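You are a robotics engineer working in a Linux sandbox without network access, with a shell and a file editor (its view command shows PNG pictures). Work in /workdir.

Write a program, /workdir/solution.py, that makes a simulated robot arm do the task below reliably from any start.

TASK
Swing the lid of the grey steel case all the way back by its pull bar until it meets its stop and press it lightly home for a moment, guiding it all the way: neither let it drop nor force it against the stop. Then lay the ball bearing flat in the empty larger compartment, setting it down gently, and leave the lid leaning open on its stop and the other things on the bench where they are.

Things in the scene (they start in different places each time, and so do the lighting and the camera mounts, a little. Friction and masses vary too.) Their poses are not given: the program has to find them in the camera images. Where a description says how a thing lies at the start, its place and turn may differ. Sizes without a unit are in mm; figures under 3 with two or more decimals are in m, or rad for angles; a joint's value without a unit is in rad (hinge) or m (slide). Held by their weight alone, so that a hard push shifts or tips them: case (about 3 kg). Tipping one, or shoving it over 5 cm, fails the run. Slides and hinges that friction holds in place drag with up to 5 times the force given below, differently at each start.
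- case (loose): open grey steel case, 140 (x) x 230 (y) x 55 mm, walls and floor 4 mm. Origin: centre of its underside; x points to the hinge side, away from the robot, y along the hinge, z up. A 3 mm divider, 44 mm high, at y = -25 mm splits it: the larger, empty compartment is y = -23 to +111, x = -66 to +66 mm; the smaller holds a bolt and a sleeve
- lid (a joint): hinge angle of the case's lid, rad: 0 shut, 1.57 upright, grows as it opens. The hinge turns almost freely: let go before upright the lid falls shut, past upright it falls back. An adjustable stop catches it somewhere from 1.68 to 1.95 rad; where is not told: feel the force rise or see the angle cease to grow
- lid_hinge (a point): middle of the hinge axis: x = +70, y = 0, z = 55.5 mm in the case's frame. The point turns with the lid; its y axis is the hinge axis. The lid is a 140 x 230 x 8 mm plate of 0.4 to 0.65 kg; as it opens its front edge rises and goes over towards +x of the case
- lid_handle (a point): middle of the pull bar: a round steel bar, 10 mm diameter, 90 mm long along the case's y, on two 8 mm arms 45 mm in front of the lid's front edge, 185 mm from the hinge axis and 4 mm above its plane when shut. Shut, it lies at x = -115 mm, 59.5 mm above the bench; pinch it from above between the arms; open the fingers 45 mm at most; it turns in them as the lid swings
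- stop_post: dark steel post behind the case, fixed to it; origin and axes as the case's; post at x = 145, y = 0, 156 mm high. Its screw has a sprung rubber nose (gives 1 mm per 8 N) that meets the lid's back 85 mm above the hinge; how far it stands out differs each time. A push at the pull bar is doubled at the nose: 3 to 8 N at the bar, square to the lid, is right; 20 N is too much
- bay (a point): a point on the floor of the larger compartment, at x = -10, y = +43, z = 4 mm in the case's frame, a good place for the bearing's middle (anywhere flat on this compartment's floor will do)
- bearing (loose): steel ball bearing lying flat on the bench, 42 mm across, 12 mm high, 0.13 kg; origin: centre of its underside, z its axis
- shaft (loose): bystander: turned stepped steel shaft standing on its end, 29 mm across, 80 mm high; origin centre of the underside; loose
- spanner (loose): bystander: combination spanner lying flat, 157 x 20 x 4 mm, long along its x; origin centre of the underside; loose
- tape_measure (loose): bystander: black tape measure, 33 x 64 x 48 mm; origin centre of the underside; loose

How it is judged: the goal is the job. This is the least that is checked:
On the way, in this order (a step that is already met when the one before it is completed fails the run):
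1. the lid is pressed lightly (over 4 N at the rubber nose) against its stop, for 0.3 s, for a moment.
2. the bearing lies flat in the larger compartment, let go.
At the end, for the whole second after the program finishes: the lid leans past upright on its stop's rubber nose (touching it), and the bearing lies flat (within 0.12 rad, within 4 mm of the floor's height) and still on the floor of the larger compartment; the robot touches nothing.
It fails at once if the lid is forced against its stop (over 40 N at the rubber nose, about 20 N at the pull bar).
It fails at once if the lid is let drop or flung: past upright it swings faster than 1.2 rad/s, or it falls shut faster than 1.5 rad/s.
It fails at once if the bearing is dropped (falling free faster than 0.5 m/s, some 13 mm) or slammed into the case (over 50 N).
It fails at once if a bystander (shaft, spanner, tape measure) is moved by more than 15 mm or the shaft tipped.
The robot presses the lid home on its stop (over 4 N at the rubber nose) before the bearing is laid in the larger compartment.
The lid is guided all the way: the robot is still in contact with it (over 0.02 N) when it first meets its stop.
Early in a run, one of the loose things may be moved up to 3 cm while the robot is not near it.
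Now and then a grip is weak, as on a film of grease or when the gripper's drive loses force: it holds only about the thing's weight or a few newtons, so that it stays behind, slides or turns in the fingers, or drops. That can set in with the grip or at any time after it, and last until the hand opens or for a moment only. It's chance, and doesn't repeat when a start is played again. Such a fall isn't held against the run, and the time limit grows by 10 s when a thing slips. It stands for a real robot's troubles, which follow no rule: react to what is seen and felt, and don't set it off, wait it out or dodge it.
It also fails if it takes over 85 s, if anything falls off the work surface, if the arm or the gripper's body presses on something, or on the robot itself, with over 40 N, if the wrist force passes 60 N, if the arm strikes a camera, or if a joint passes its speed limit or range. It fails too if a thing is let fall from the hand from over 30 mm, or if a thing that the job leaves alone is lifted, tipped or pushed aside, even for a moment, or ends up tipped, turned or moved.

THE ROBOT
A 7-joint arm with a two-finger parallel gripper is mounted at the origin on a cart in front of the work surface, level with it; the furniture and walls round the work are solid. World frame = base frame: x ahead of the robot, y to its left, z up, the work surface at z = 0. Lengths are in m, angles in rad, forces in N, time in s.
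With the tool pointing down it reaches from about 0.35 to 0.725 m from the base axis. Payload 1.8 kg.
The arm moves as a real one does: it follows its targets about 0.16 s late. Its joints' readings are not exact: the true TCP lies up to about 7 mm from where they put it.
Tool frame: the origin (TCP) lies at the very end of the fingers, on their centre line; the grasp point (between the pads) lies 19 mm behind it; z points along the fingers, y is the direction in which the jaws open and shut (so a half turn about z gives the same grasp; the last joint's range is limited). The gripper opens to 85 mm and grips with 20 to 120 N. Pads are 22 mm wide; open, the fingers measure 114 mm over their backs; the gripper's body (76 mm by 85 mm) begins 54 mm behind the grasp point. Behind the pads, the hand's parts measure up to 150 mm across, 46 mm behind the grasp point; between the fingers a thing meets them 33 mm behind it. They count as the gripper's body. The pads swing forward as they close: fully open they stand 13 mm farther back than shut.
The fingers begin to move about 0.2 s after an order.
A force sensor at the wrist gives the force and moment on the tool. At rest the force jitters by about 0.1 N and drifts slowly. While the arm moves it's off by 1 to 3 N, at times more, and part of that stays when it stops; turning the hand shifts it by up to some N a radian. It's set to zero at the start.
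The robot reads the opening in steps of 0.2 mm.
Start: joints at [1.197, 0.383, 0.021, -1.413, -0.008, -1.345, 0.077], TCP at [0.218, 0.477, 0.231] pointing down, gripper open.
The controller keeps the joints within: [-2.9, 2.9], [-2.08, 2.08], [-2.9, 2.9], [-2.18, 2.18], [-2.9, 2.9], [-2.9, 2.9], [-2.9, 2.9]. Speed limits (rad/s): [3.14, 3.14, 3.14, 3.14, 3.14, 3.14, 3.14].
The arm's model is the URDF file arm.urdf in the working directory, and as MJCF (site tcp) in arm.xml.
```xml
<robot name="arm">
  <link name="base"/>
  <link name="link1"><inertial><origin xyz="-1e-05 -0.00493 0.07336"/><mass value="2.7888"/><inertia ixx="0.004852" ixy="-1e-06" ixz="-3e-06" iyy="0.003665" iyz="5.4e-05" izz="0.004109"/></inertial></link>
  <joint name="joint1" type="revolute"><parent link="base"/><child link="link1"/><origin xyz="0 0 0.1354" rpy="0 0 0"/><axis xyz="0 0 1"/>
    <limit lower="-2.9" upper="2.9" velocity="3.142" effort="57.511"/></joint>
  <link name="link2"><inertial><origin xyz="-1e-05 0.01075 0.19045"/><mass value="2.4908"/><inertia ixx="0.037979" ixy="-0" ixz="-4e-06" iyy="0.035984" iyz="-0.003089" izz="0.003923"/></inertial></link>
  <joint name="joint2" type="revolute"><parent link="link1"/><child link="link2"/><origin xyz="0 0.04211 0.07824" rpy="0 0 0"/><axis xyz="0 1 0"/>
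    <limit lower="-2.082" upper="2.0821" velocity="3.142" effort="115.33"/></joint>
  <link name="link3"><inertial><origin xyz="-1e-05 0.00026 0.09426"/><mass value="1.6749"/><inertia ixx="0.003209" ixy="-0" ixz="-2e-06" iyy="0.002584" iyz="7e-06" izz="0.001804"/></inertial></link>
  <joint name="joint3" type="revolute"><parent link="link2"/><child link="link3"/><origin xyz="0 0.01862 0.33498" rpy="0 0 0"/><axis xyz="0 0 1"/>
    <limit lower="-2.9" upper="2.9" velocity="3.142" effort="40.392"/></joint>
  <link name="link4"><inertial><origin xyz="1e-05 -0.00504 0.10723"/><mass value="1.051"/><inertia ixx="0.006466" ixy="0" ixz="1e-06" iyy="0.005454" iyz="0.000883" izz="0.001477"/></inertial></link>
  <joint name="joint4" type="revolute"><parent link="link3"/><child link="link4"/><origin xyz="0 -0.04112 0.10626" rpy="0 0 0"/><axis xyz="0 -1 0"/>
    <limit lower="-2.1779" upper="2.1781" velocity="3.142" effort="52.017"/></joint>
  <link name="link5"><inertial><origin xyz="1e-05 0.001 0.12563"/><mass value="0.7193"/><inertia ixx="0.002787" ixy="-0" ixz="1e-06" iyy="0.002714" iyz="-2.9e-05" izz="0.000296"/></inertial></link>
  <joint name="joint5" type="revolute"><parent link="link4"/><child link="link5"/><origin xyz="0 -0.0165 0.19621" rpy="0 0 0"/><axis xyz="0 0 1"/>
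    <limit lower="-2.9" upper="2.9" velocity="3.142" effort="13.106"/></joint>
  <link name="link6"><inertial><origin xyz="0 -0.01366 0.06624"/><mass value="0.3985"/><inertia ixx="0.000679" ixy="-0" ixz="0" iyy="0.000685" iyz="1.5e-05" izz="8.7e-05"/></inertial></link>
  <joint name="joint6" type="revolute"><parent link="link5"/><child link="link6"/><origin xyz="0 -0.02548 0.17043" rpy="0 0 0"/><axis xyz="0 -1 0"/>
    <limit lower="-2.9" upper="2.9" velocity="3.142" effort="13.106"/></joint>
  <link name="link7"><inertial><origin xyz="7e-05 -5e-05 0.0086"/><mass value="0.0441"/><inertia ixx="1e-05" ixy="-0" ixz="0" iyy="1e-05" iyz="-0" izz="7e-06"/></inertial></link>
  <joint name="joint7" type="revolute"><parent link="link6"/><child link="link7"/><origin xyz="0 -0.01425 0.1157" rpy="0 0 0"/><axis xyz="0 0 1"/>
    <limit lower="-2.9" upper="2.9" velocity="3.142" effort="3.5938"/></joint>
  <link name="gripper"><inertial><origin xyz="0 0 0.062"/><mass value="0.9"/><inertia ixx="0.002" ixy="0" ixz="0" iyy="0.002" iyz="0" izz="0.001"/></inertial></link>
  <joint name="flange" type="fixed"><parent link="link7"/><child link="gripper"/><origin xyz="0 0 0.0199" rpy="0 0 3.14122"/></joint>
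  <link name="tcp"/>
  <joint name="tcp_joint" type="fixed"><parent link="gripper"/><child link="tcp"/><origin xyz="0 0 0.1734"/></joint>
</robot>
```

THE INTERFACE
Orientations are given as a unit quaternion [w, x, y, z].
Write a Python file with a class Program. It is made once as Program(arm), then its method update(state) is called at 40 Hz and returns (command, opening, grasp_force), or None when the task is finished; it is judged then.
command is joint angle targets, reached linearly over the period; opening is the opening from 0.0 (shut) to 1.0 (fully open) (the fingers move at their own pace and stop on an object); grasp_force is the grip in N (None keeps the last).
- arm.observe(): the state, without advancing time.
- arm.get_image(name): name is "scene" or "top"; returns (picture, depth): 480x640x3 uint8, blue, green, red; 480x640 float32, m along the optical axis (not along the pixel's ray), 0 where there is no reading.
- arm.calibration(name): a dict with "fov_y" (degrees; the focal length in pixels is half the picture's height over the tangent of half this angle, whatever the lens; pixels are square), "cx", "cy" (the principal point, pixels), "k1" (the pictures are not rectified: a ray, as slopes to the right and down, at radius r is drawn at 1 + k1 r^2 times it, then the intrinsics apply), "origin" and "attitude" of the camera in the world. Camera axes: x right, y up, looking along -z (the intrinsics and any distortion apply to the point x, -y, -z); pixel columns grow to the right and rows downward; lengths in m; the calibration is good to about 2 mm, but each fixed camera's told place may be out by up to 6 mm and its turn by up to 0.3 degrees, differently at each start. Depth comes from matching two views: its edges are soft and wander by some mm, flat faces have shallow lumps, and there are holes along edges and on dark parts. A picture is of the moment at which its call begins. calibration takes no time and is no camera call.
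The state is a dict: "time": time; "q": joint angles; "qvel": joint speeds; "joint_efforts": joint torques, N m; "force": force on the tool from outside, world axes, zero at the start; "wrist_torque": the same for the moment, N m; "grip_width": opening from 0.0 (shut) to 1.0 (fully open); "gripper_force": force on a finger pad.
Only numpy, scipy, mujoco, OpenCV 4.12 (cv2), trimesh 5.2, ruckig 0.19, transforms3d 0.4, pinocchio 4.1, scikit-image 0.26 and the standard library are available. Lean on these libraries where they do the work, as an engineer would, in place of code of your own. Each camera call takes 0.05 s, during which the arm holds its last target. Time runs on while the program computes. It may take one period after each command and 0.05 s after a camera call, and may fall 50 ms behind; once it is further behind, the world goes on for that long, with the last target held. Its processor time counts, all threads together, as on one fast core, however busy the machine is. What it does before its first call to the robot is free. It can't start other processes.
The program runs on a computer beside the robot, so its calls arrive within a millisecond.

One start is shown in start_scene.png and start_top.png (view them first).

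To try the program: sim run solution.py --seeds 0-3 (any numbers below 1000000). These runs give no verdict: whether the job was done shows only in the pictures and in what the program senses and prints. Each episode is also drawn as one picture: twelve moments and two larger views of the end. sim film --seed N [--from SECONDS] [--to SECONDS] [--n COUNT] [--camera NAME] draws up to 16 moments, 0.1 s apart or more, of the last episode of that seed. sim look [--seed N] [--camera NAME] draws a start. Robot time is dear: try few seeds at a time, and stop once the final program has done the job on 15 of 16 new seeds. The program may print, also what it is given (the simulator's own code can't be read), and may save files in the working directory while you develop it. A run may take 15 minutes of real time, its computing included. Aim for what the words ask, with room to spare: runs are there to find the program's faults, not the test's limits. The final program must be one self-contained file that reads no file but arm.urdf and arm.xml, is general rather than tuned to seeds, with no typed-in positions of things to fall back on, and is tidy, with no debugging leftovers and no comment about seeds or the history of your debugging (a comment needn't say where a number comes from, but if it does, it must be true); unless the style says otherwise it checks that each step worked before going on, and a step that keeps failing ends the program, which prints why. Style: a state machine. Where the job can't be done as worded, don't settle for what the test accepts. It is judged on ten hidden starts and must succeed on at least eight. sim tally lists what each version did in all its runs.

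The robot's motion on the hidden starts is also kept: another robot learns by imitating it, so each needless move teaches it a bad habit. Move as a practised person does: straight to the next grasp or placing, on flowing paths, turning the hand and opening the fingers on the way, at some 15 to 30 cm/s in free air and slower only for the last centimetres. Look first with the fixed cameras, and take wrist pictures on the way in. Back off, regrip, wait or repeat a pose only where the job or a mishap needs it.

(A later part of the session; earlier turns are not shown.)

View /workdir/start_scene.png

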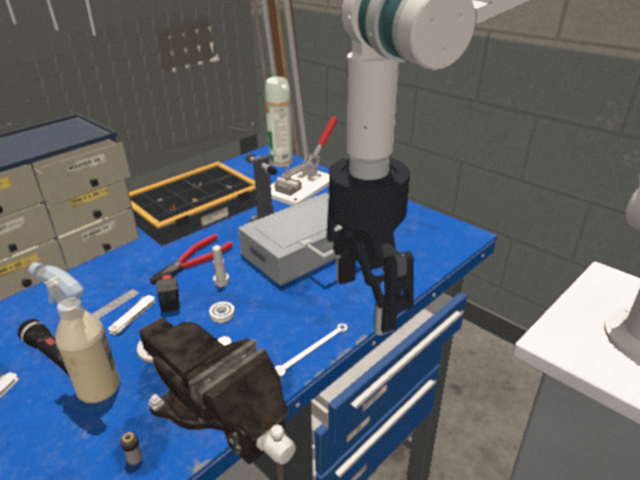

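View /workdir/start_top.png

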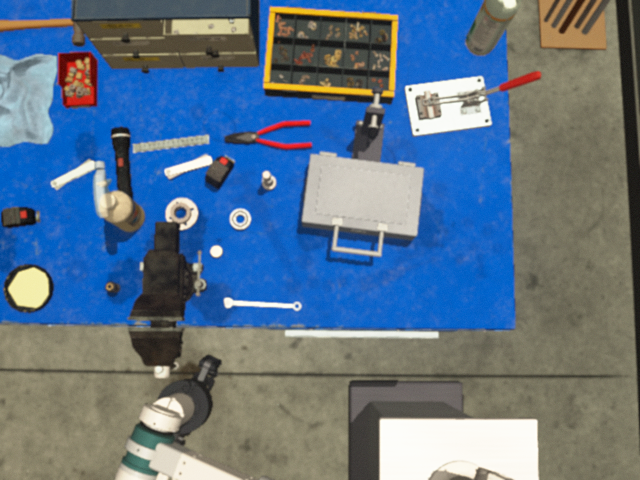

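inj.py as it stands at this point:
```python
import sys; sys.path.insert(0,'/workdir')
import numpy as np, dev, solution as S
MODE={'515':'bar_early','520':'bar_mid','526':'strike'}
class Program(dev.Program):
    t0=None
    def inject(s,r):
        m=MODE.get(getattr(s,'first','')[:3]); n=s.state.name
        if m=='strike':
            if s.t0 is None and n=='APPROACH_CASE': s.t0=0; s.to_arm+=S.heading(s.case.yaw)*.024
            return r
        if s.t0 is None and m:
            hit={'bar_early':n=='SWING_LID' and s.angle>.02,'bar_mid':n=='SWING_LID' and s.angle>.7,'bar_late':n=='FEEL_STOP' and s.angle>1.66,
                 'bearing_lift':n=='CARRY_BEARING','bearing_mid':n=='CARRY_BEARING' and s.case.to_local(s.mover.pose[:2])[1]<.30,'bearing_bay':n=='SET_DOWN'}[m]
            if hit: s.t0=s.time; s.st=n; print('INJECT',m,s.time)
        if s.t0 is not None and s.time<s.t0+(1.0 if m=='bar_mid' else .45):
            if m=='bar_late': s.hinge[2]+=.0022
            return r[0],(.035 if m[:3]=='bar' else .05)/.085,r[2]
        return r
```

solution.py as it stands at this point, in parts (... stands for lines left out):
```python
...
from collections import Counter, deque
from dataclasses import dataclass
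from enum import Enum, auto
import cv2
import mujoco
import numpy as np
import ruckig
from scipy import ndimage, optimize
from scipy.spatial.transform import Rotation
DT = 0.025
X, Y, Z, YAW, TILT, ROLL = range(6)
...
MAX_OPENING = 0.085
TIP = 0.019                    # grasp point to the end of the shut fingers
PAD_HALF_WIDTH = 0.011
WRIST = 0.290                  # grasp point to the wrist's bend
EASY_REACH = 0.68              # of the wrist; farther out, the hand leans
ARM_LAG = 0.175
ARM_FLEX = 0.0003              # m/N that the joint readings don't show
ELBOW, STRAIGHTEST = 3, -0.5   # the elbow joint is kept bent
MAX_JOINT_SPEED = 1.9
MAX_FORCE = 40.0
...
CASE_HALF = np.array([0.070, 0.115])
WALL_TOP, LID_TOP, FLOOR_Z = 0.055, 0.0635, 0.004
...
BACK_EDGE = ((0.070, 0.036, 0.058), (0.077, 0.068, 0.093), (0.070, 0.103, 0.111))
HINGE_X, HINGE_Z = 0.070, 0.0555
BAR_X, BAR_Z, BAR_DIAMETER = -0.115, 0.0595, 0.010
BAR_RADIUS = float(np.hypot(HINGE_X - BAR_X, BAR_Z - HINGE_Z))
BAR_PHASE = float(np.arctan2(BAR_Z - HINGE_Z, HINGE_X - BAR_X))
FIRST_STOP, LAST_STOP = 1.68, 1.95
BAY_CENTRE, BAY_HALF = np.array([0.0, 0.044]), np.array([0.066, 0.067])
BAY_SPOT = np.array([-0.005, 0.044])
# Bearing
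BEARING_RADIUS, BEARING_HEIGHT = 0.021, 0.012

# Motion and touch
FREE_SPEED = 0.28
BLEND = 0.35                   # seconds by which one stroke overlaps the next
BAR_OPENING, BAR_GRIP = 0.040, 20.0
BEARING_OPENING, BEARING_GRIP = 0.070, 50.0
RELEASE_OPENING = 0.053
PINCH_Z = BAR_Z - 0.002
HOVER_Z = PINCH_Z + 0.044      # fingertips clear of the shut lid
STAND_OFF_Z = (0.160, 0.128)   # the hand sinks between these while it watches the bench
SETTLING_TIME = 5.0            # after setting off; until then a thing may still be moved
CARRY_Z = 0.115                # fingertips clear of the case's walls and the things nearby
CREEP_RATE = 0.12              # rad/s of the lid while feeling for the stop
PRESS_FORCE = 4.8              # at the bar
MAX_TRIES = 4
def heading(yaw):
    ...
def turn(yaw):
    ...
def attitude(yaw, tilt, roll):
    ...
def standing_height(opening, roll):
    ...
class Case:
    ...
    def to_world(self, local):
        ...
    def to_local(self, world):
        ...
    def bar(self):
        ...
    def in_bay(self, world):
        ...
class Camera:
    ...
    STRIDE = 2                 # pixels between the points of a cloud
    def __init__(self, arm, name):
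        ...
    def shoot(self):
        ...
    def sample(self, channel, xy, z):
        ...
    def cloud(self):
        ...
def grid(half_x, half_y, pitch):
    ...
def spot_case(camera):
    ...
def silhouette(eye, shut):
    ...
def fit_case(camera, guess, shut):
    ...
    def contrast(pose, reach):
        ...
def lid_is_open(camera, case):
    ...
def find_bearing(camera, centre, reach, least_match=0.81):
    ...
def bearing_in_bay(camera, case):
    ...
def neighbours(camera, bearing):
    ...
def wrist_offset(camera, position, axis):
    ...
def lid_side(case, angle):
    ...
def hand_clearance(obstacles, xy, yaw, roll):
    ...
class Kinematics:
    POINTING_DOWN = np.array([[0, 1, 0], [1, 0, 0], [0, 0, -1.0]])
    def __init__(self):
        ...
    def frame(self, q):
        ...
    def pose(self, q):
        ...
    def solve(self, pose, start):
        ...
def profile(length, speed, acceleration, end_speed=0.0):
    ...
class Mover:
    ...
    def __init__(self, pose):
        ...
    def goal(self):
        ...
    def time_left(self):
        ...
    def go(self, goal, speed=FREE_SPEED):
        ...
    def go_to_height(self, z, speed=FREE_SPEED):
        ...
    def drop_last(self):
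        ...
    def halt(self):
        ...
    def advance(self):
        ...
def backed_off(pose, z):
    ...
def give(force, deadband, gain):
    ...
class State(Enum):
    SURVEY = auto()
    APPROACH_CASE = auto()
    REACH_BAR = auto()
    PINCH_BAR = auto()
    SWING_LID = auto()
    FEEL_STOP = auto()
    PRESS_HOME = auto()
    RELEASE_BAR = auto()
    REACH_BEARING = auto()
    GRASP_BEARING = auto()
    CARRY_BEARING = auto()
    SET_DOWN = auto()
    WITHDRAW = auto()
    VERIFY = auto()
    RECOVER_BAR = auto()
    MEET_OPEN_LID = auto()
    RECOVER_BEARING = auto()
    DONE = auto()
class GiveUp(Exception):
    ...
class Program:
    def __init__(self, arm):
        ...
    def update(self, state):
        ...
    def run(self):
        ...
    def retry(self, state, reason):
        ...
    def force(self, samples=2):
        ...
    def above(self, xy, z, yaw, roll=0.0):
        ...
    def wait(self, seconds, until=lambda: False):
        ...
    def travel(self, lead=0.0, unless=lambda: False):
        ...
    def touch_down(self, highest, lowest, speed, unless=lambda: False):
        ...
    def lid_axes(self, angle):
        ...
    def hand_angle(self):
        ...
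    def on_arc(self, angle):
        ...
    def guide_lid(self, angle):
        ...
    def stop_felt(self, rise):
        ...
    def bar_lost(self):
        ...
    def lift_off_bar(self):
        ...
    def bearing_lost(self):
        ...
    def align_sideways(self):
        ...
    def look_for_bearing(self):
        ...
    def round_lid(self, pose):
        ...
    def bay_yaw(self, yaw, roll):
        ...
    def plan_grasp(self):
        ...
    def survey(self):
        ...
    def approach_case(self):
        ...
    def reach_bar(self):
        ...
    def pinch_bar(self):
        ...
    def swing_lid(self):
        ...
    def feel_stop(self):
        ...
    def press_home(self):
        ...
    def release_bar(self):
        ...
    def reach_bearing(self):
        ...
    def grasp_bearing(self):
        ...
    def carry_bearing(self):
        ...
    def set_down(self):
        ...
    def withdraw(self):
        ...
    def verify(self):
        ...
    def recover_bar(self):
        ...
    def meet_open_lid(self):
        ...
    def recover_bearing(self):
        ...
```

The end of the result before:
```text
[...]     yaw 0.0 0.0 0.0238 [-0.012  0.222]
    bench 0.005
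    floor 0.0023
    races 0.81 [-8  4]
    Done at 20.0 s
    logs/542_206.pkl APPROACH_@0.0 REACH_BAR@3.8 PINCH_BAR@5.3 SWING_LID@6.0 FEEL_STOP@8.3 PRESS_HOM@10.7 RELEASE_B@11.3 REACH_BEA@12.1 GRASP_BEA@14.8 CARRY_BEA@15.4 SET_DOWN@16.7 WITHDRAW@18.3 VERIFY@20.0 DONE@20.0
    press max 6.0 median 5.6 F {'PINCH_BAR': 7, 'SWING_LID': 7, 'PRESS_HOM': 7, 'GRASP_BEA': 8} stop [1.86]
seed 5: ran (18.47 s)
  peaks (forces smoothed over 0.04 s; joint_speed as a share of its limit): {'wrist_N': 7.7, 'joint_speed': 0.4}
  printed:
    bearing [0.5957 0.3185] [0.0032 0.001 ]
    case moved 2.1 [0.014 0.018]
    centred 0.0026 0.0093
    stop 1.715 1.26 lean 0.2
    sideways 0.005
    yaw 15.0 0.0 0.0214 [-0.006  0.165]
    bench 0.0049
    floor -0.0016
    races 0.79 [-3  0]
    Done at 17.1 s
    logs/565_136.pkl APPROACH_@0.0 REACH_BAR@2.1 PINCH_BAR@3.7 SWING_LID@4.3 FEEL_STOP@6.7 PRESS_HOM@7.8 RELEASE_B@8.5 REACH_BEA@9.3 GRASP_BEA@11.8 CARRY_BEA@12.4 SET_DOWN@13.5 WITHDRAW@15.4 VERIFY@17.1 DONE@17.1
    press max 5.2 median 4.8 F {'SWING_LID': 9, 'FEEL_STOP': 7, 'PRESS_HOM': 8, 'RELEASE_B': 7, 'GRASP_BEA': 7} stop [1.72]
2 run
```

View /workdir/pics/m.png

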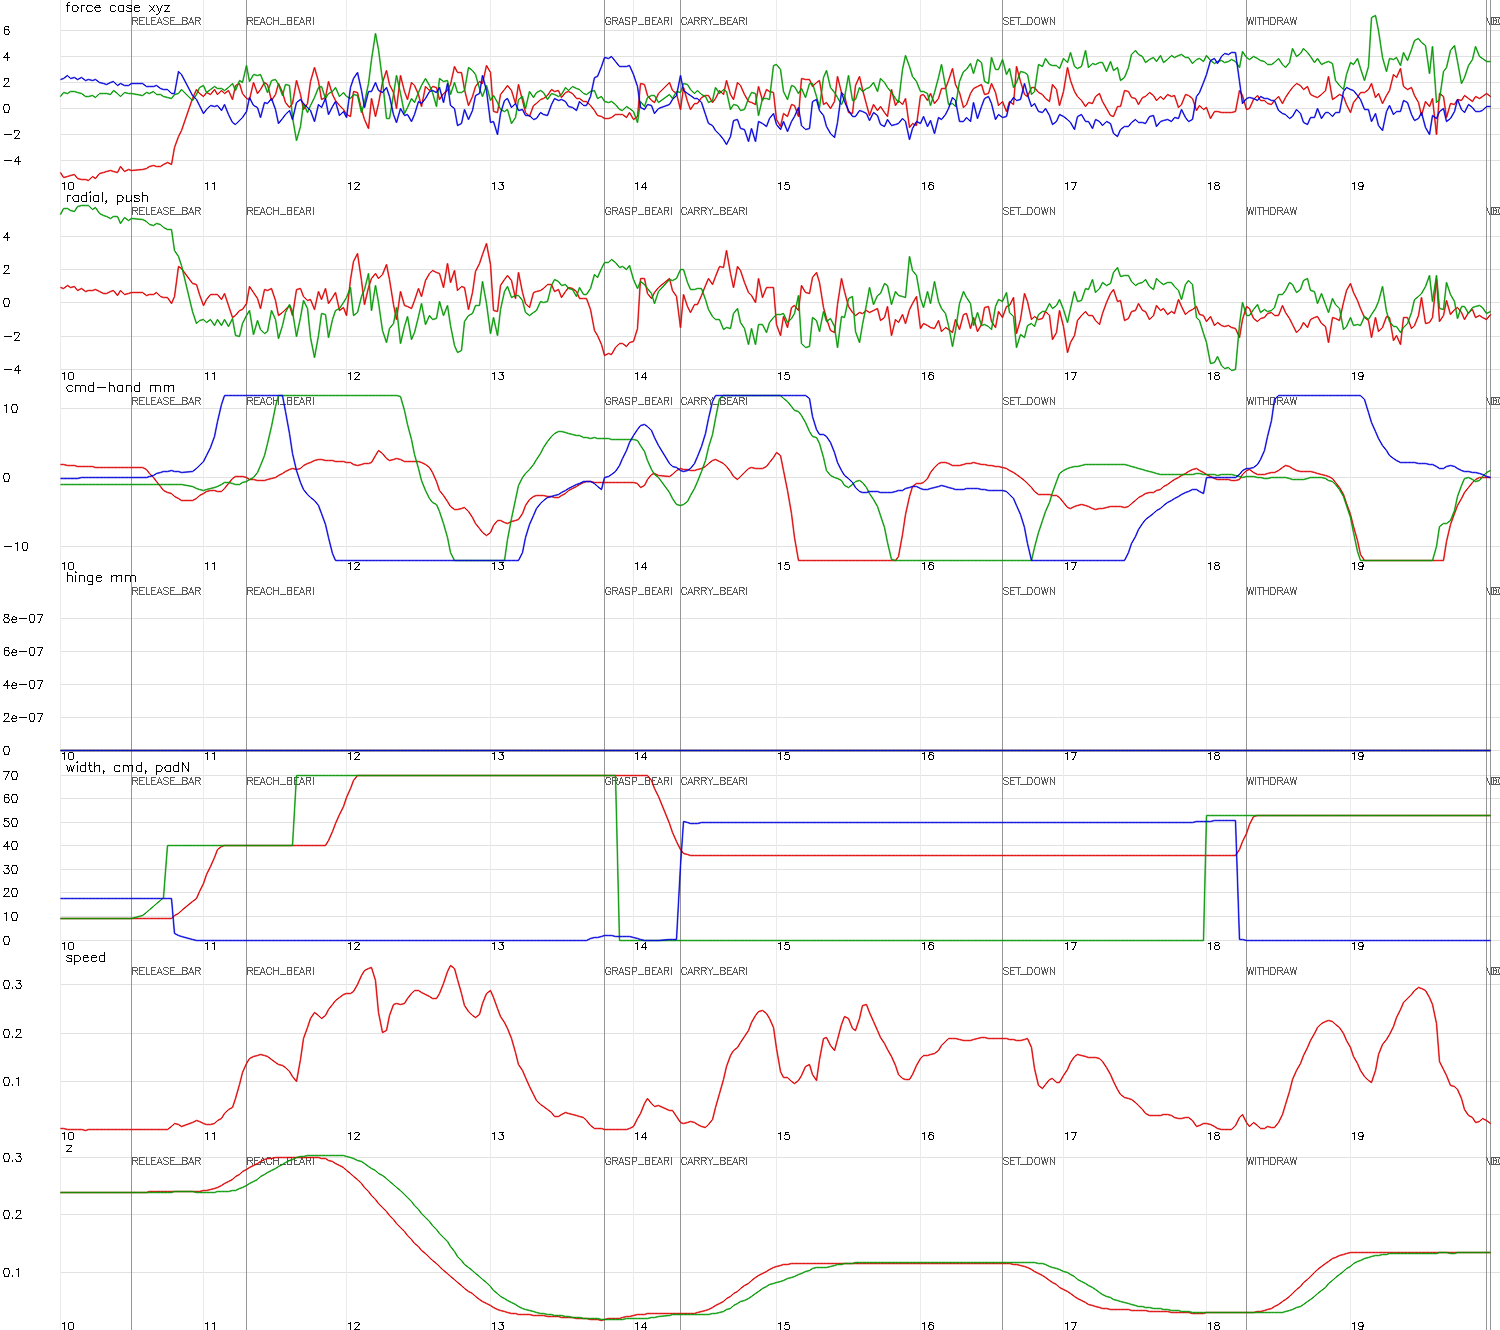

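```bash
cd /workdir; python - <<'E'
import pickle,numpy as np
np.set_printoptions(precision=2,suppress=True,linewidth=200)
L=pickle.load(open('logs/542_206.pkl','rb'))['log']
k=np.argmax([abs(l['qvel']).max() for l in L])
for l in L[k-24:k+12:3]: print(round(l['time'],2),l['qvel'],l['qc'][3].round(2),l['cmd'])
for l in L:
    if 17.6<l['time']<18.4: print(round(l['time'],3),l['state'][:4],(l['hand'][2]*1e3).round(1),(l['cmd'][2]*1e3).round(1),l['force'],round(l['grip_width']*85,1),round(l['gripper_force']))
E
python plot.py logs/542_206.pkl 11 20
```

View /workdir/pics/m.png

```text
16.07 [-0.01 -0.16  0.02  0.1  -0.03 -0.25 -0.13] -0.96 [ 0.55  0.43  0.11 -0.03 -0.    0.  ]
16.15 [-0.07 -0.16  0.05 -0.    0.12 -0.15 -0.34] -1.0 [ 0.55  0.41  0.11  0.02 -0.    0.  ]
16.23 [-0.13 -0.25  0.03 -0.31 -0.12  0.04 -0.61] -1.05 [ 0.54  0.4   0.12  0.1  -0.    0.  ]
16.3 [-0.22 -0.29  0.05 -0.51 -0.06  0.2  -0.89] -1.11 [ 0.54  0.38  0.12  0.18 -0.    0.  ]
16.38 [-0.28 -0.34  0.08 -0.61 -0.05  0.27 -1.08] -1.16 [ 0.54  0.36  0.12  0.25 -0.    0.  ]
16.45 [-0.32 -0.35  0.09 -0.65 -0.08  0.29 -1.21] -1.2 [ 0.54  0.34  0.12  0.33 -0.    0.  ]
16.52 [-0.34 -0.35  0.1  -0.64 -0.07  0.29 -1.27] -1.25 [ 0.54  0.33  0.12  0.41 -0.    0.  ]
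16.6 [-0.36 -0.34  0.11 -0.62 -0.07  0.28 -1.3 ] -1.29 [ 0.54  0.31  0.12  0.49 -0.    0.  ]
16.68 [-0.38 -0.32  0.14 -0.59 -0.19  0.24 -2.28] -1.33 [ 0.54  0.29  0.12  0.57 -0.    0.  ]
16.75 [-0.39 -0.3   0.12 -0.54 -0.05  0.24 -1.3 ] -1.36 [ 0.54  0.28  0.11  0.64 -0.    0.  ]
16.82 [-0.39 -0.26  0.1  -0.46 -0.08  0.18 -1.23] -1.38 [ 0.54  0.27  0.11  0.68 -0.    0.  ]
16.9 [-0.33 -0.18  0.02 -0.37 -0.09  0.11 -0.88] -1.4 [ 0.54  0.26  0.11  0.7  -0.    0.  ]
17.625 SET_ 39.8 32.5 [ 2.   -1.77 -1.83] 36.9 50
17.65 SET_ 38.7 32.2 [ 2.8  -2.02 -1.33] 36.9 50
17.675 SET_ 37.7 31.9 [ 3.27 -1.24 -1.06] 36.9 50
17.7 SET_ 36.8 31.6 [ 2.63 -0.5  -1.27] 36.9 50
17.725 SET_ 35.9 31.3 [ 2.59 -0.41 -1.39] 36.9 50
17.75 SET_ 35.2 31.0 [ 2.8  -0.97 -1.07] 36.9 50
17.775 SET_ 34.5 30.7 [ 2.87 -0.71 -1.16] 36.9 50
17.8 SET_ 34.0 30.4 [ 2.06 -0.75 -0.73] 36.9 50
17.825 SET_ 33.5 30.1 [ 2.04 -1.18 -0.78] 36.9 50
17.85 SET_ 33.0 29.8 [ 1.97 -0.81 -0.98] 36.9 50
17.875 SET_ 32.6 29.5 [ 1.67 -0.77 -1.4 ] 36.9 50
17.9 SET_ 32.1 29.2 [ 1.84 -0.1  -1.67] 36.9 50
17.925 SET_ 31.7 28.9 [ 1.98 -0.36 -1.17] 36.9 50
17.95 SET_ 31.3 28.6 [ 2.32 -0.61 -1.16] 36.9 50
17.975 SET_ 30.9 28.3 [ 2.2  -0.69 -1.31] 36.9 50
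18.0 SET_ 30.6 28.0 [ 2.07 -0.54 -0.42] 36.9 50
18.025 SET_ 30.4 27.7 [ 1.87 -0.73  0.91] 36.9 50
18.05 SET_ 30.3 30.3 [ 1.89 -0.6   2.29] 36.9 50
18.075 SET_ 30.2 30.3 [ 1.95 -0.55  3.13] 36.9 50
18.1 SET_ 30.2 30.3 [ 2.08 -0.85  3.64] 36.9 50
18.125 SET_ 30.2 30.3 [ 2.65 -0.84  2.76] 36.9 50
18.15 SET_ 30.2 30.3 [ 2.71 -1.04  2.62] 36.9 50
18.175 SET_ 30.3 30.3 [ 2.67 -1.47  2.1 ] 36.9 50
18.2 SET_ 30.3 30.3 [ 2.65 -1.24  2.38] 36.9 50
18.225 SET_ 30.3 30.3 [ 2.58 -1.03  2.49] 36.9 50
18.25 SET_ 30.3 30.3 [ 2.21 -0.88  2.68] 36.9 50
18.275 SET_ 30.0 30.3 [ 2.14 -1.07 -0.94] 39.1 0
18.3 SET_ 29.7 30.3 [ 1.7  -1.41 -1.19] 42.7 0
18.325 WITH 29.6 30.3 [ 1.83 -0.76 -0.22] 46.3 0
18.35 WITH 29.7 30.4 [ 2.13 -1.44 -0.37] 49.9 0
18.375 WITH 29.8 30.7 [ 2.37 -1.09 -0.07] 52.4 0
```

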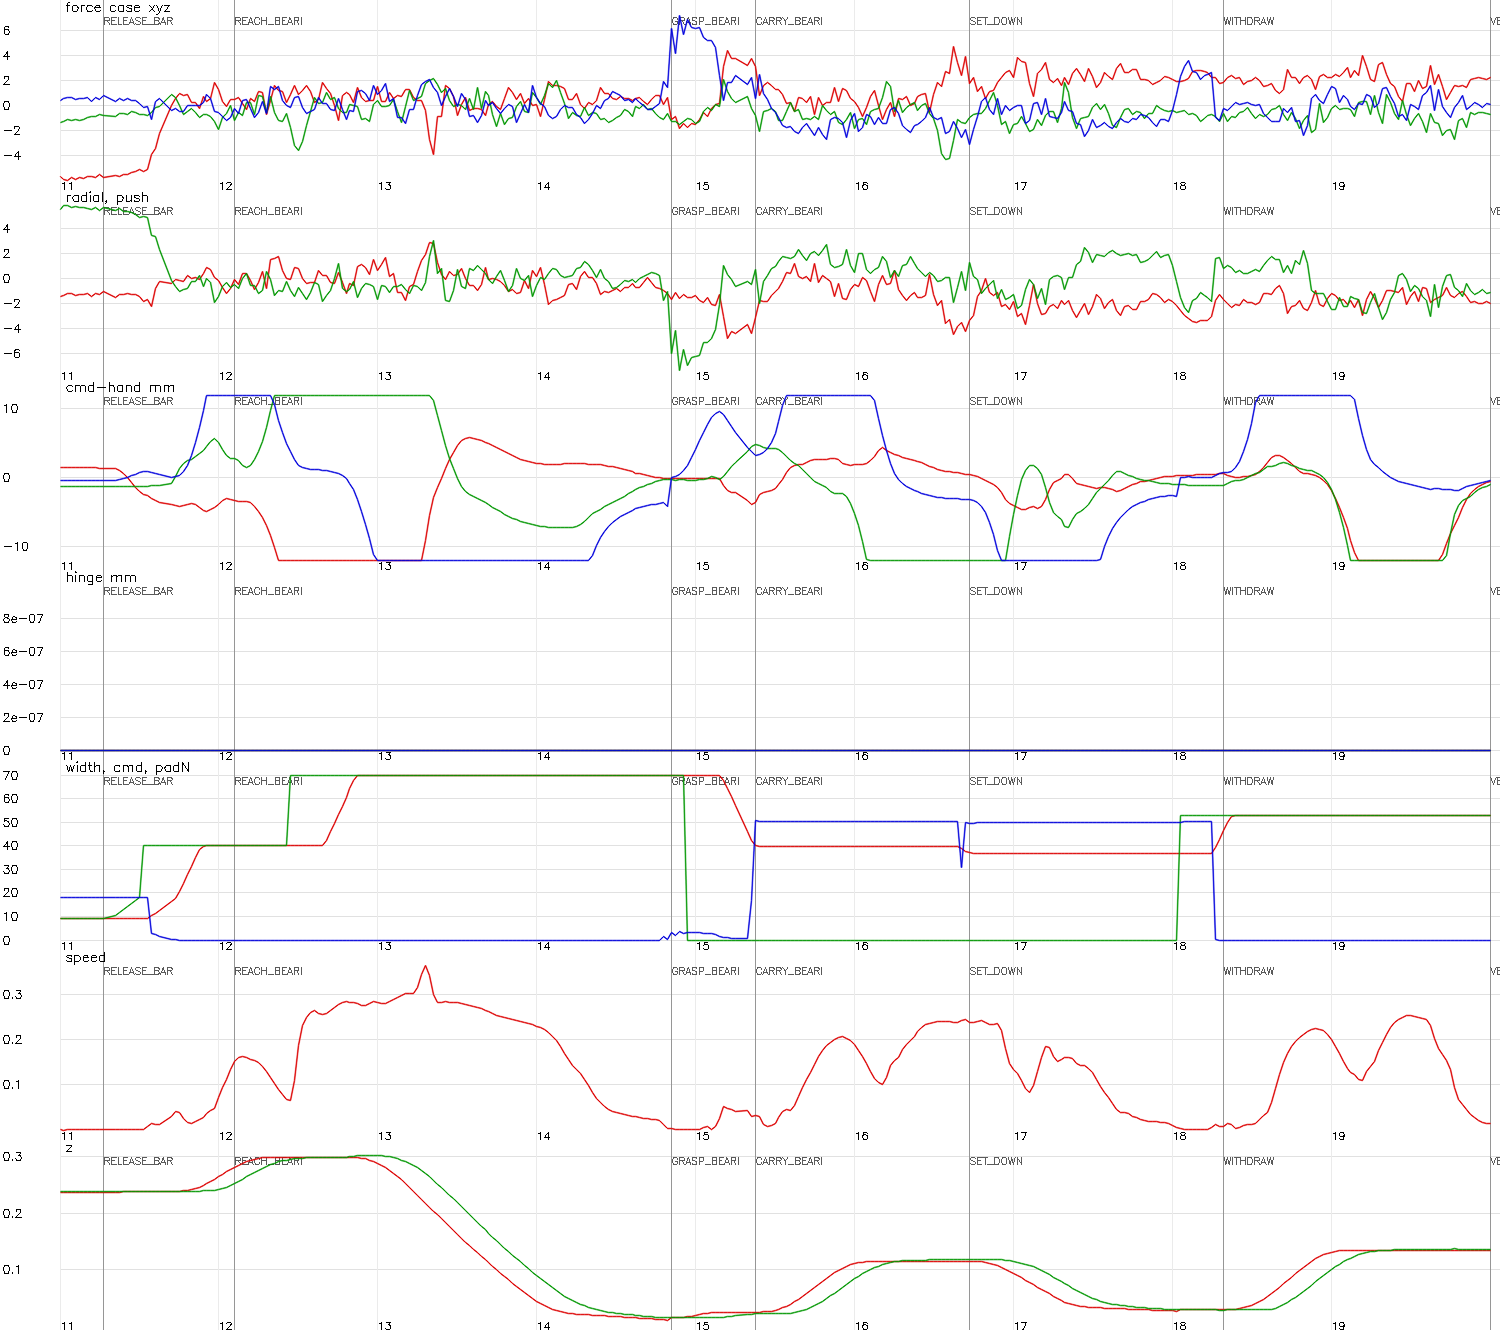

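```bash
cd /workdir; sed -i 's/BEARING_OPENING, BEARING_GRIP = 0.070, 50.0/BEARING_OPENING, BEARING_GRIP = 0.070, 30.0/' solution_dbg.py; grep -v '#DEV' solution_dbg.py > solution.py; awk 'length>120' solution.py; python - <<'E'
import ast,re
s=open('/workdir/solution.py').read(); t=ast.parse(s)
names=[n.name for n in ast.walk(t) if isinstance(n,(ast.FunctionDef,ast.ClassDef))]+re.findall(r'\b[A-Z][A-Z_]{2,}\b',s)
print('used once:',[n for n in set(names) if len(re.findall(r'\b'+n+r'\b',s))<2])
E
sim run solution.py --seeds 200-207 | grep -v drawn
```

```text
used once: ['INTER_LINEAR', 'update', 'TILT', 'TM_CCORR', 'BORDER_REPLICATE']
seed 200: ran (20.7 s, 0.05 s of it while the program computed)
  peaks (forces smoothed over 0.04 s; joint_speed as a share of its limit): {'wrist_N': 7.15, 'joint_speed': 0.48}
  printed:
    Done at 19.4 s
seed 201: ran (20.5 s)
  peaks (forces smoothed over 0.04 s; joint_speed as a share of its limit): {'wrist_N': 9.93, 'joint_speed': 0.28}
  printed:
    Done at 19.1 s
seed 202: ran (19.43 s, 0.06 s of it while the program computed)
  peaks (forces smoothed over 0.04 s; joint_speed as a share of its limit): {'wrist_N': 6.98, 'joint_speed': 0.27}
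  printed:
    Done at 18.1 s
seed 203: ran (19.67 s)
  peaks (forces smoothed over 0.04 s; joint_speed as a share of its limit): {'wrist_N': 8.09, 'joint_speed': 0.26}
  printed:
    Done at 18.3 s
seed 204: ran (20.75 s, 0.05 s of it while the program computed)
  peaks (forces smoothed over 0.04 s; joint_speed as a share of its limit): {'wrist_N': 8.3, 'joint_speed': 0.25}
  printed:
    Done at 19.4 s
seed 205: ran (19.95 s)
  peaks (forces smoothed over 0.04 s; joint_speed as a share of its limit): {'wrist_N': 6.21, 'joint_speed': 0.22}
  printed:
    Done at 18.6 s
seed 206: ran (20.05 s, 0.05 s of it while the program computed)
  peaks (forces smoothed over 0.04 s; joint_speed as a share of its limit): {'wrist_N': 8.06, 'joint_speed': 0.26}
  printed:
    Done at 18.7 s
seed 207: ran (21.82 s, 0.05 s of it while the program computed)
  peaks (forces smoothed over 0.04 s; joint_speed as a share of its limit): {'wrist_N': 7.47, 'joint_speed': 0.27}
  printed:
    Done at 20.5 s
8 run
```

```bash
cd /workdir; sim run solution.py --seeds 208-215 | grep -v drawn; python - <<'E'
import cv2,glob,numpy as np
T=[]
for s in range(200,216):
    im=cv2.imread(glob.glob(f'pics/film_*_{s}.png')[0]); a=im[675+70:675+320,150:480].copy(); b=im[675+70:675+320,600+190:600+430]
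    cv2.putText(a,str(s),(3,18),0,.6,(0,255,255),2); T.append(cv2.convertScaleAbs(np.hstack([a,b]),alpha=1.4))
T+=[T[0]*0]*2
cv2.imwrite('pics/m.png',np.vstack([np.hstack(T[i:i+3]) for i in range(0,18,3)]))
E
sim tally | tail -25
```

View /workdir/pics/m.png

```text
seed 208: ran (21.72 s, 0.05 s of it while the program computed)
  peaks (forces smoothed over 0.04 s; joint_speed as a share of its limit): {'wrist_N': 7.98, 'joint_speed': 0.23}
  printed:
    Done at 20.4 s
seed 209: ran (19.22 s, 0.05 s of it while the program computed)
  peaks (forces smoothed over 0.04 s; joint_speed as a share of its limit): {'wrist_N': 6.46, 'joint_speed': 0.54}
  printed:
    Done at 17.9 s
seed 210: ran (20.4 s)
  peaks (forces smoothed over 0.04 s; joint_speed as a share of its limit): {'wrist_N': 6.56, 'joint_speed': 0.21}
  printed:
    Done at 19.1 s
seed 211: ran (19.55 s)
  peaks (forces smoothed over 0.04 s; joint_speed as a share of its limit): {'wrist_N': 8.97, 'joint_speed': 0.26}
  printed:
    Done at 18.2 s
seed 212: ran (21.17 s, 0.05 s of it while the program computed)
  peaks (forces smoothed over 0.04 s; joint_speed as a share of its limit): {'wrist_N': 6.71, 'joint_speed': 0.55}
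  printed:
    Done at 19.8 s
seed 213: ran (21.27 s, 0.05 s of it while the program computed)
  peaks (forces smoothed over 0.04 s; joint_speed as a share of its limit): {'wrist_N': 7.31, 'joint_speed': 0.33}
  printed:
    Done at 19.9 s
seed 214: ran (20.65 s, 0.05 s of it while the program computed)
  peaks (forces smoothed over 0.04 s; joint_speed as a share of its limit): {'wrist_N': 7.91, 'joint_speed': 0.45}
  printed:
    Done at 19.3 s
seed 215: ran (20.97 s)
  peaks (forces smoothed over 0.04 s; joint_speed as a share of its limit): {'wrist_N': 7.61, 'joint_speed': 0.25}
  printed:
    Done at 19.6 s
8 run
versions 1-4: 13 runs
version 5, watch.py: 12 runs, on seeds 0-11; peak wrist force 0 N, highest fall 0 mm, largest shift of a thing to be left alone 0 mm
version 6, watch.py: 6 runs, on seeds 0-5; peak wrist force 2 N, highest fall 0 mm, largest shift of a thing to be left alone 0 mm
version 7, watch2.py: 3 runs, on seeds 0-2; peak wrist force 1 N, highest fall 0 mm, largest shift of a thing to be left alone 0 mm
version 8, watch.py: 14 runs, on seeds 6-19; peak wrist force 2 N, highest fall 0 mm, largest shift of a thing to be left alone 0 mm
version 9, dev.py: 10 runs, on seeds 0-9; peak wrist force 20 N, highest fall 0 mm, largest shift of a thing to be left alone 0 mm
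version 10, dev2.py: 3 runs, on seeds 0-2; peak wrist force 10 N, highest fall 0 mm, largest shift of a thing to be left alone 0 mm
version 11, inj.py: 5 runs, on seeds 0-4; peak wrist force 7 N, highest fall 68 mm, largest shift of a thing to be left alone 0 mm
version 12, inj.py: 4 runs, on seeds 0-2; peak wrist force 46 N, highest fall 0 mm, largest shift of a thing to be left alone 0 mm
version 13, dev.py: 12 runs, on seeds 4-5,100-107,110; peak wrist force 10 N, highest fall 0 mm, largest shift of a thing to be left alone 0 mm
version 14, solution.py: 8 runs, on seeds 108-115; peak wrist force 32 N, highest fall 0 mm, largest shift of a thing to be left alone 0 mm
version 15, roll.py: 3 runs, on seeds 0-1; peak wrist force 7 N, highest fall 0 mm, largest shift of a thing to be left alone 0 mm
version 16, solution.py as it stands: 16 runs, on seeds 200-215; peak wrist force 10 N, highest fall 0 mm, largest shift of a thing to be left alone 0 mm
```

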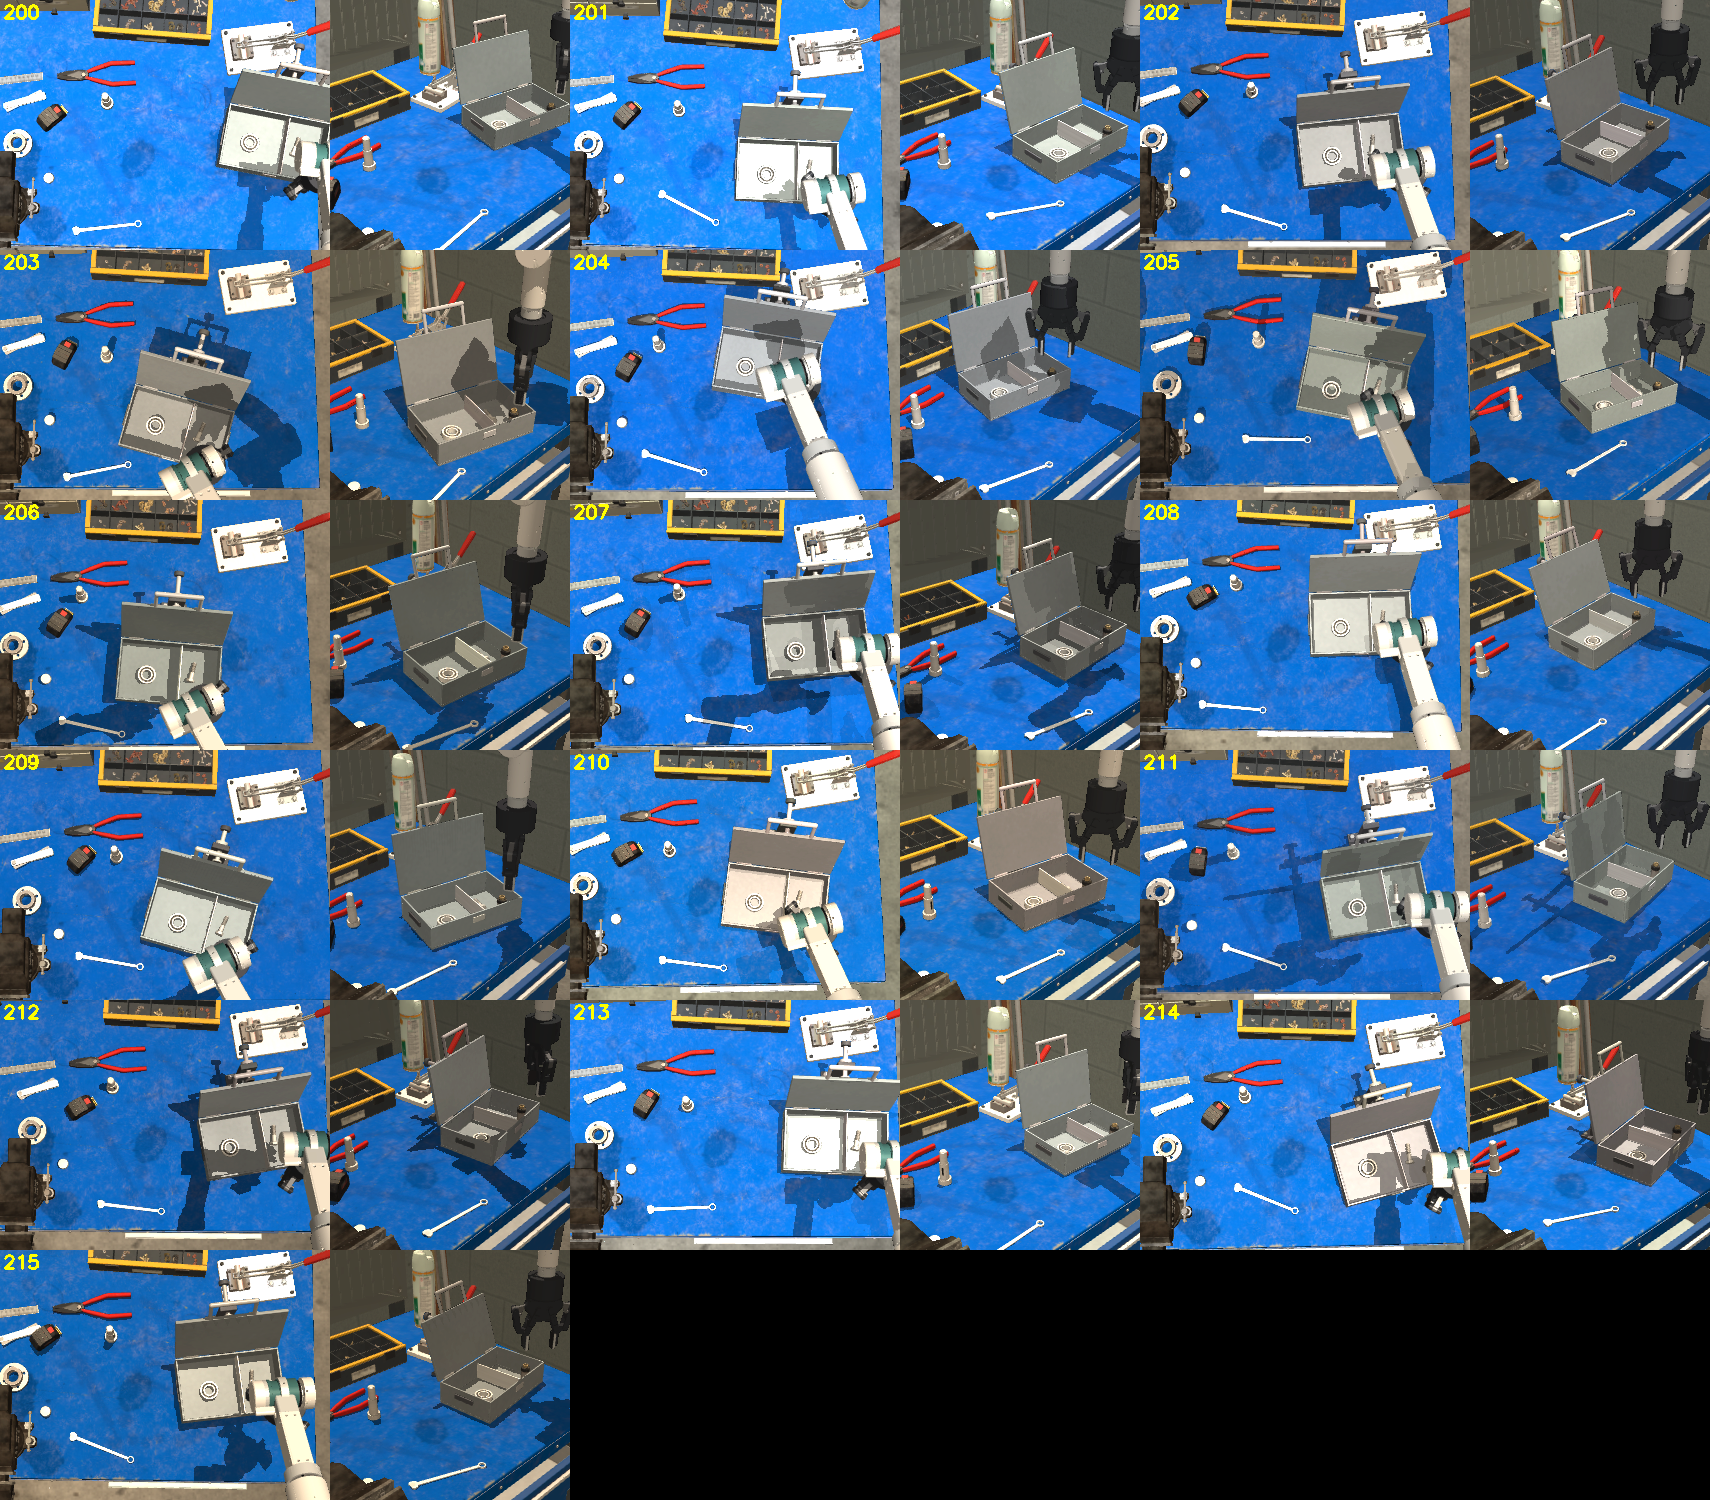

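```bash
cd /workdir; sed -i "s/^MODE=.*/MODE={'515':'bar_early','520':'bearing_lift','526':'bearing_mid','575':'bar_late'}/" inj.py; sim run inj.py --seeds 0-3 | grep -vE "drawn|logs/"; mkdir -p dev && mv ba.py dev.py dev2.py ed.py grab.py inj.py lib0.py plot.py roll.py solution_dbg.py t?.py watch*.py data logs dev/; rm -rf __pycache__; ls; sim tally | tail -3
```

```text
seed 0: ran (24.82 s, 0.07 s of it while the program computed)
  peaks (forces smoothed over 0.04 s; joint_speed as a share of its limit): {'wrist_N': 7.26, 'joint_speed': 0.21}
  printed:
    INJECT bar_early 5.625
    6.5 s, SWING_LID: the bar slipped from the fingers
    Done at 23.4 s
    press max 5.1 median 4.8 F {'PRESS_HOM': 8, 'RELEASE_B': 7, 'GRASP_BEA': 9, 'SET_DOWN': 7} stop [1.88]
seed 1: ran (24.37 s, 0.05 s of it while the program computed)
  peaks (forces smoothed over 0.04 s; joint_speed as a share of its limit): {'wrist_N': 6.46, 'joint_speed': 0.39}
  printed:
    INJECT bearing_lift 14.475
    15.3 s, CARRY_BEARING: the bearing slipped from the fingers
    Done at 23.0 s
    press max 5.9 median 5.6 F {'PINCH_BAR': 8, 'SWING_LID': 8, 'GRASP_BEA': 9, 'WITHDRAW': 7} stop [1.77]
seed 2: ran (27.9 s, 0.05 s of it while the program computed)
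  peaks (forces smoothed over 0.04 s; joint_speed as a share of its limit): {'wrist_N': 6.74, 'joint_speed': 0.37}
  printed:
    INJECT bearing_mid 15.025
    15.8 s, CARRY_BEARING: the bearing slipped from the fingers
    17.9 s, VERIFY: the bearing is on the bench
    Done at 26.5 s
    press max 5.1 median 4.9 F {'PINCH_BAR': 7, 'SWING_LID': 7, 'PRESS_HOM': 7, 'RELEASE_B': 7, 'GRASP_BEA': 7} stop [1.84]
seed 3: ran (25.18 s, 0.06 s of it while the program computed)
  peaks (forces smoothed over 0.04 s; joint_speed as a share of its limit): {'wrist_N': 6.32, 'joint_speed': 0.46}
  printed:
    INJECT bar_late 8.825
    9.7 s, FEEL_STOP: the bar slipped from the fingers
    Done at 23.8 s
    press max 5.7 median 5.4 F {'SWING_LID': 7, 'FEEL_STOP': 9, 'GRASP_BEA': 7} stop [1.63]
4 run
arm.urdf
arm.xml
dev
pics
solution.py
start_scene.png
start_top.png
version 15, roll.py: 3 runs, on seeds 0-1; peak wrist force 7 N, highest fall 0 mm, largest shift of a thing to be left alone 0 mm
version 16, solution.py as it stands: 16 runs, on seeds 200-215; peak wrist force 10 N, highest fall 0 mm, largest shift of a thing to be left alone 0 mm
version 17, inj.py: 4 runs, on seeds 0-3; peak wrist force 7 N, highest fall 70 mm, largest shift of a thing to be left alone 0 mm
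```

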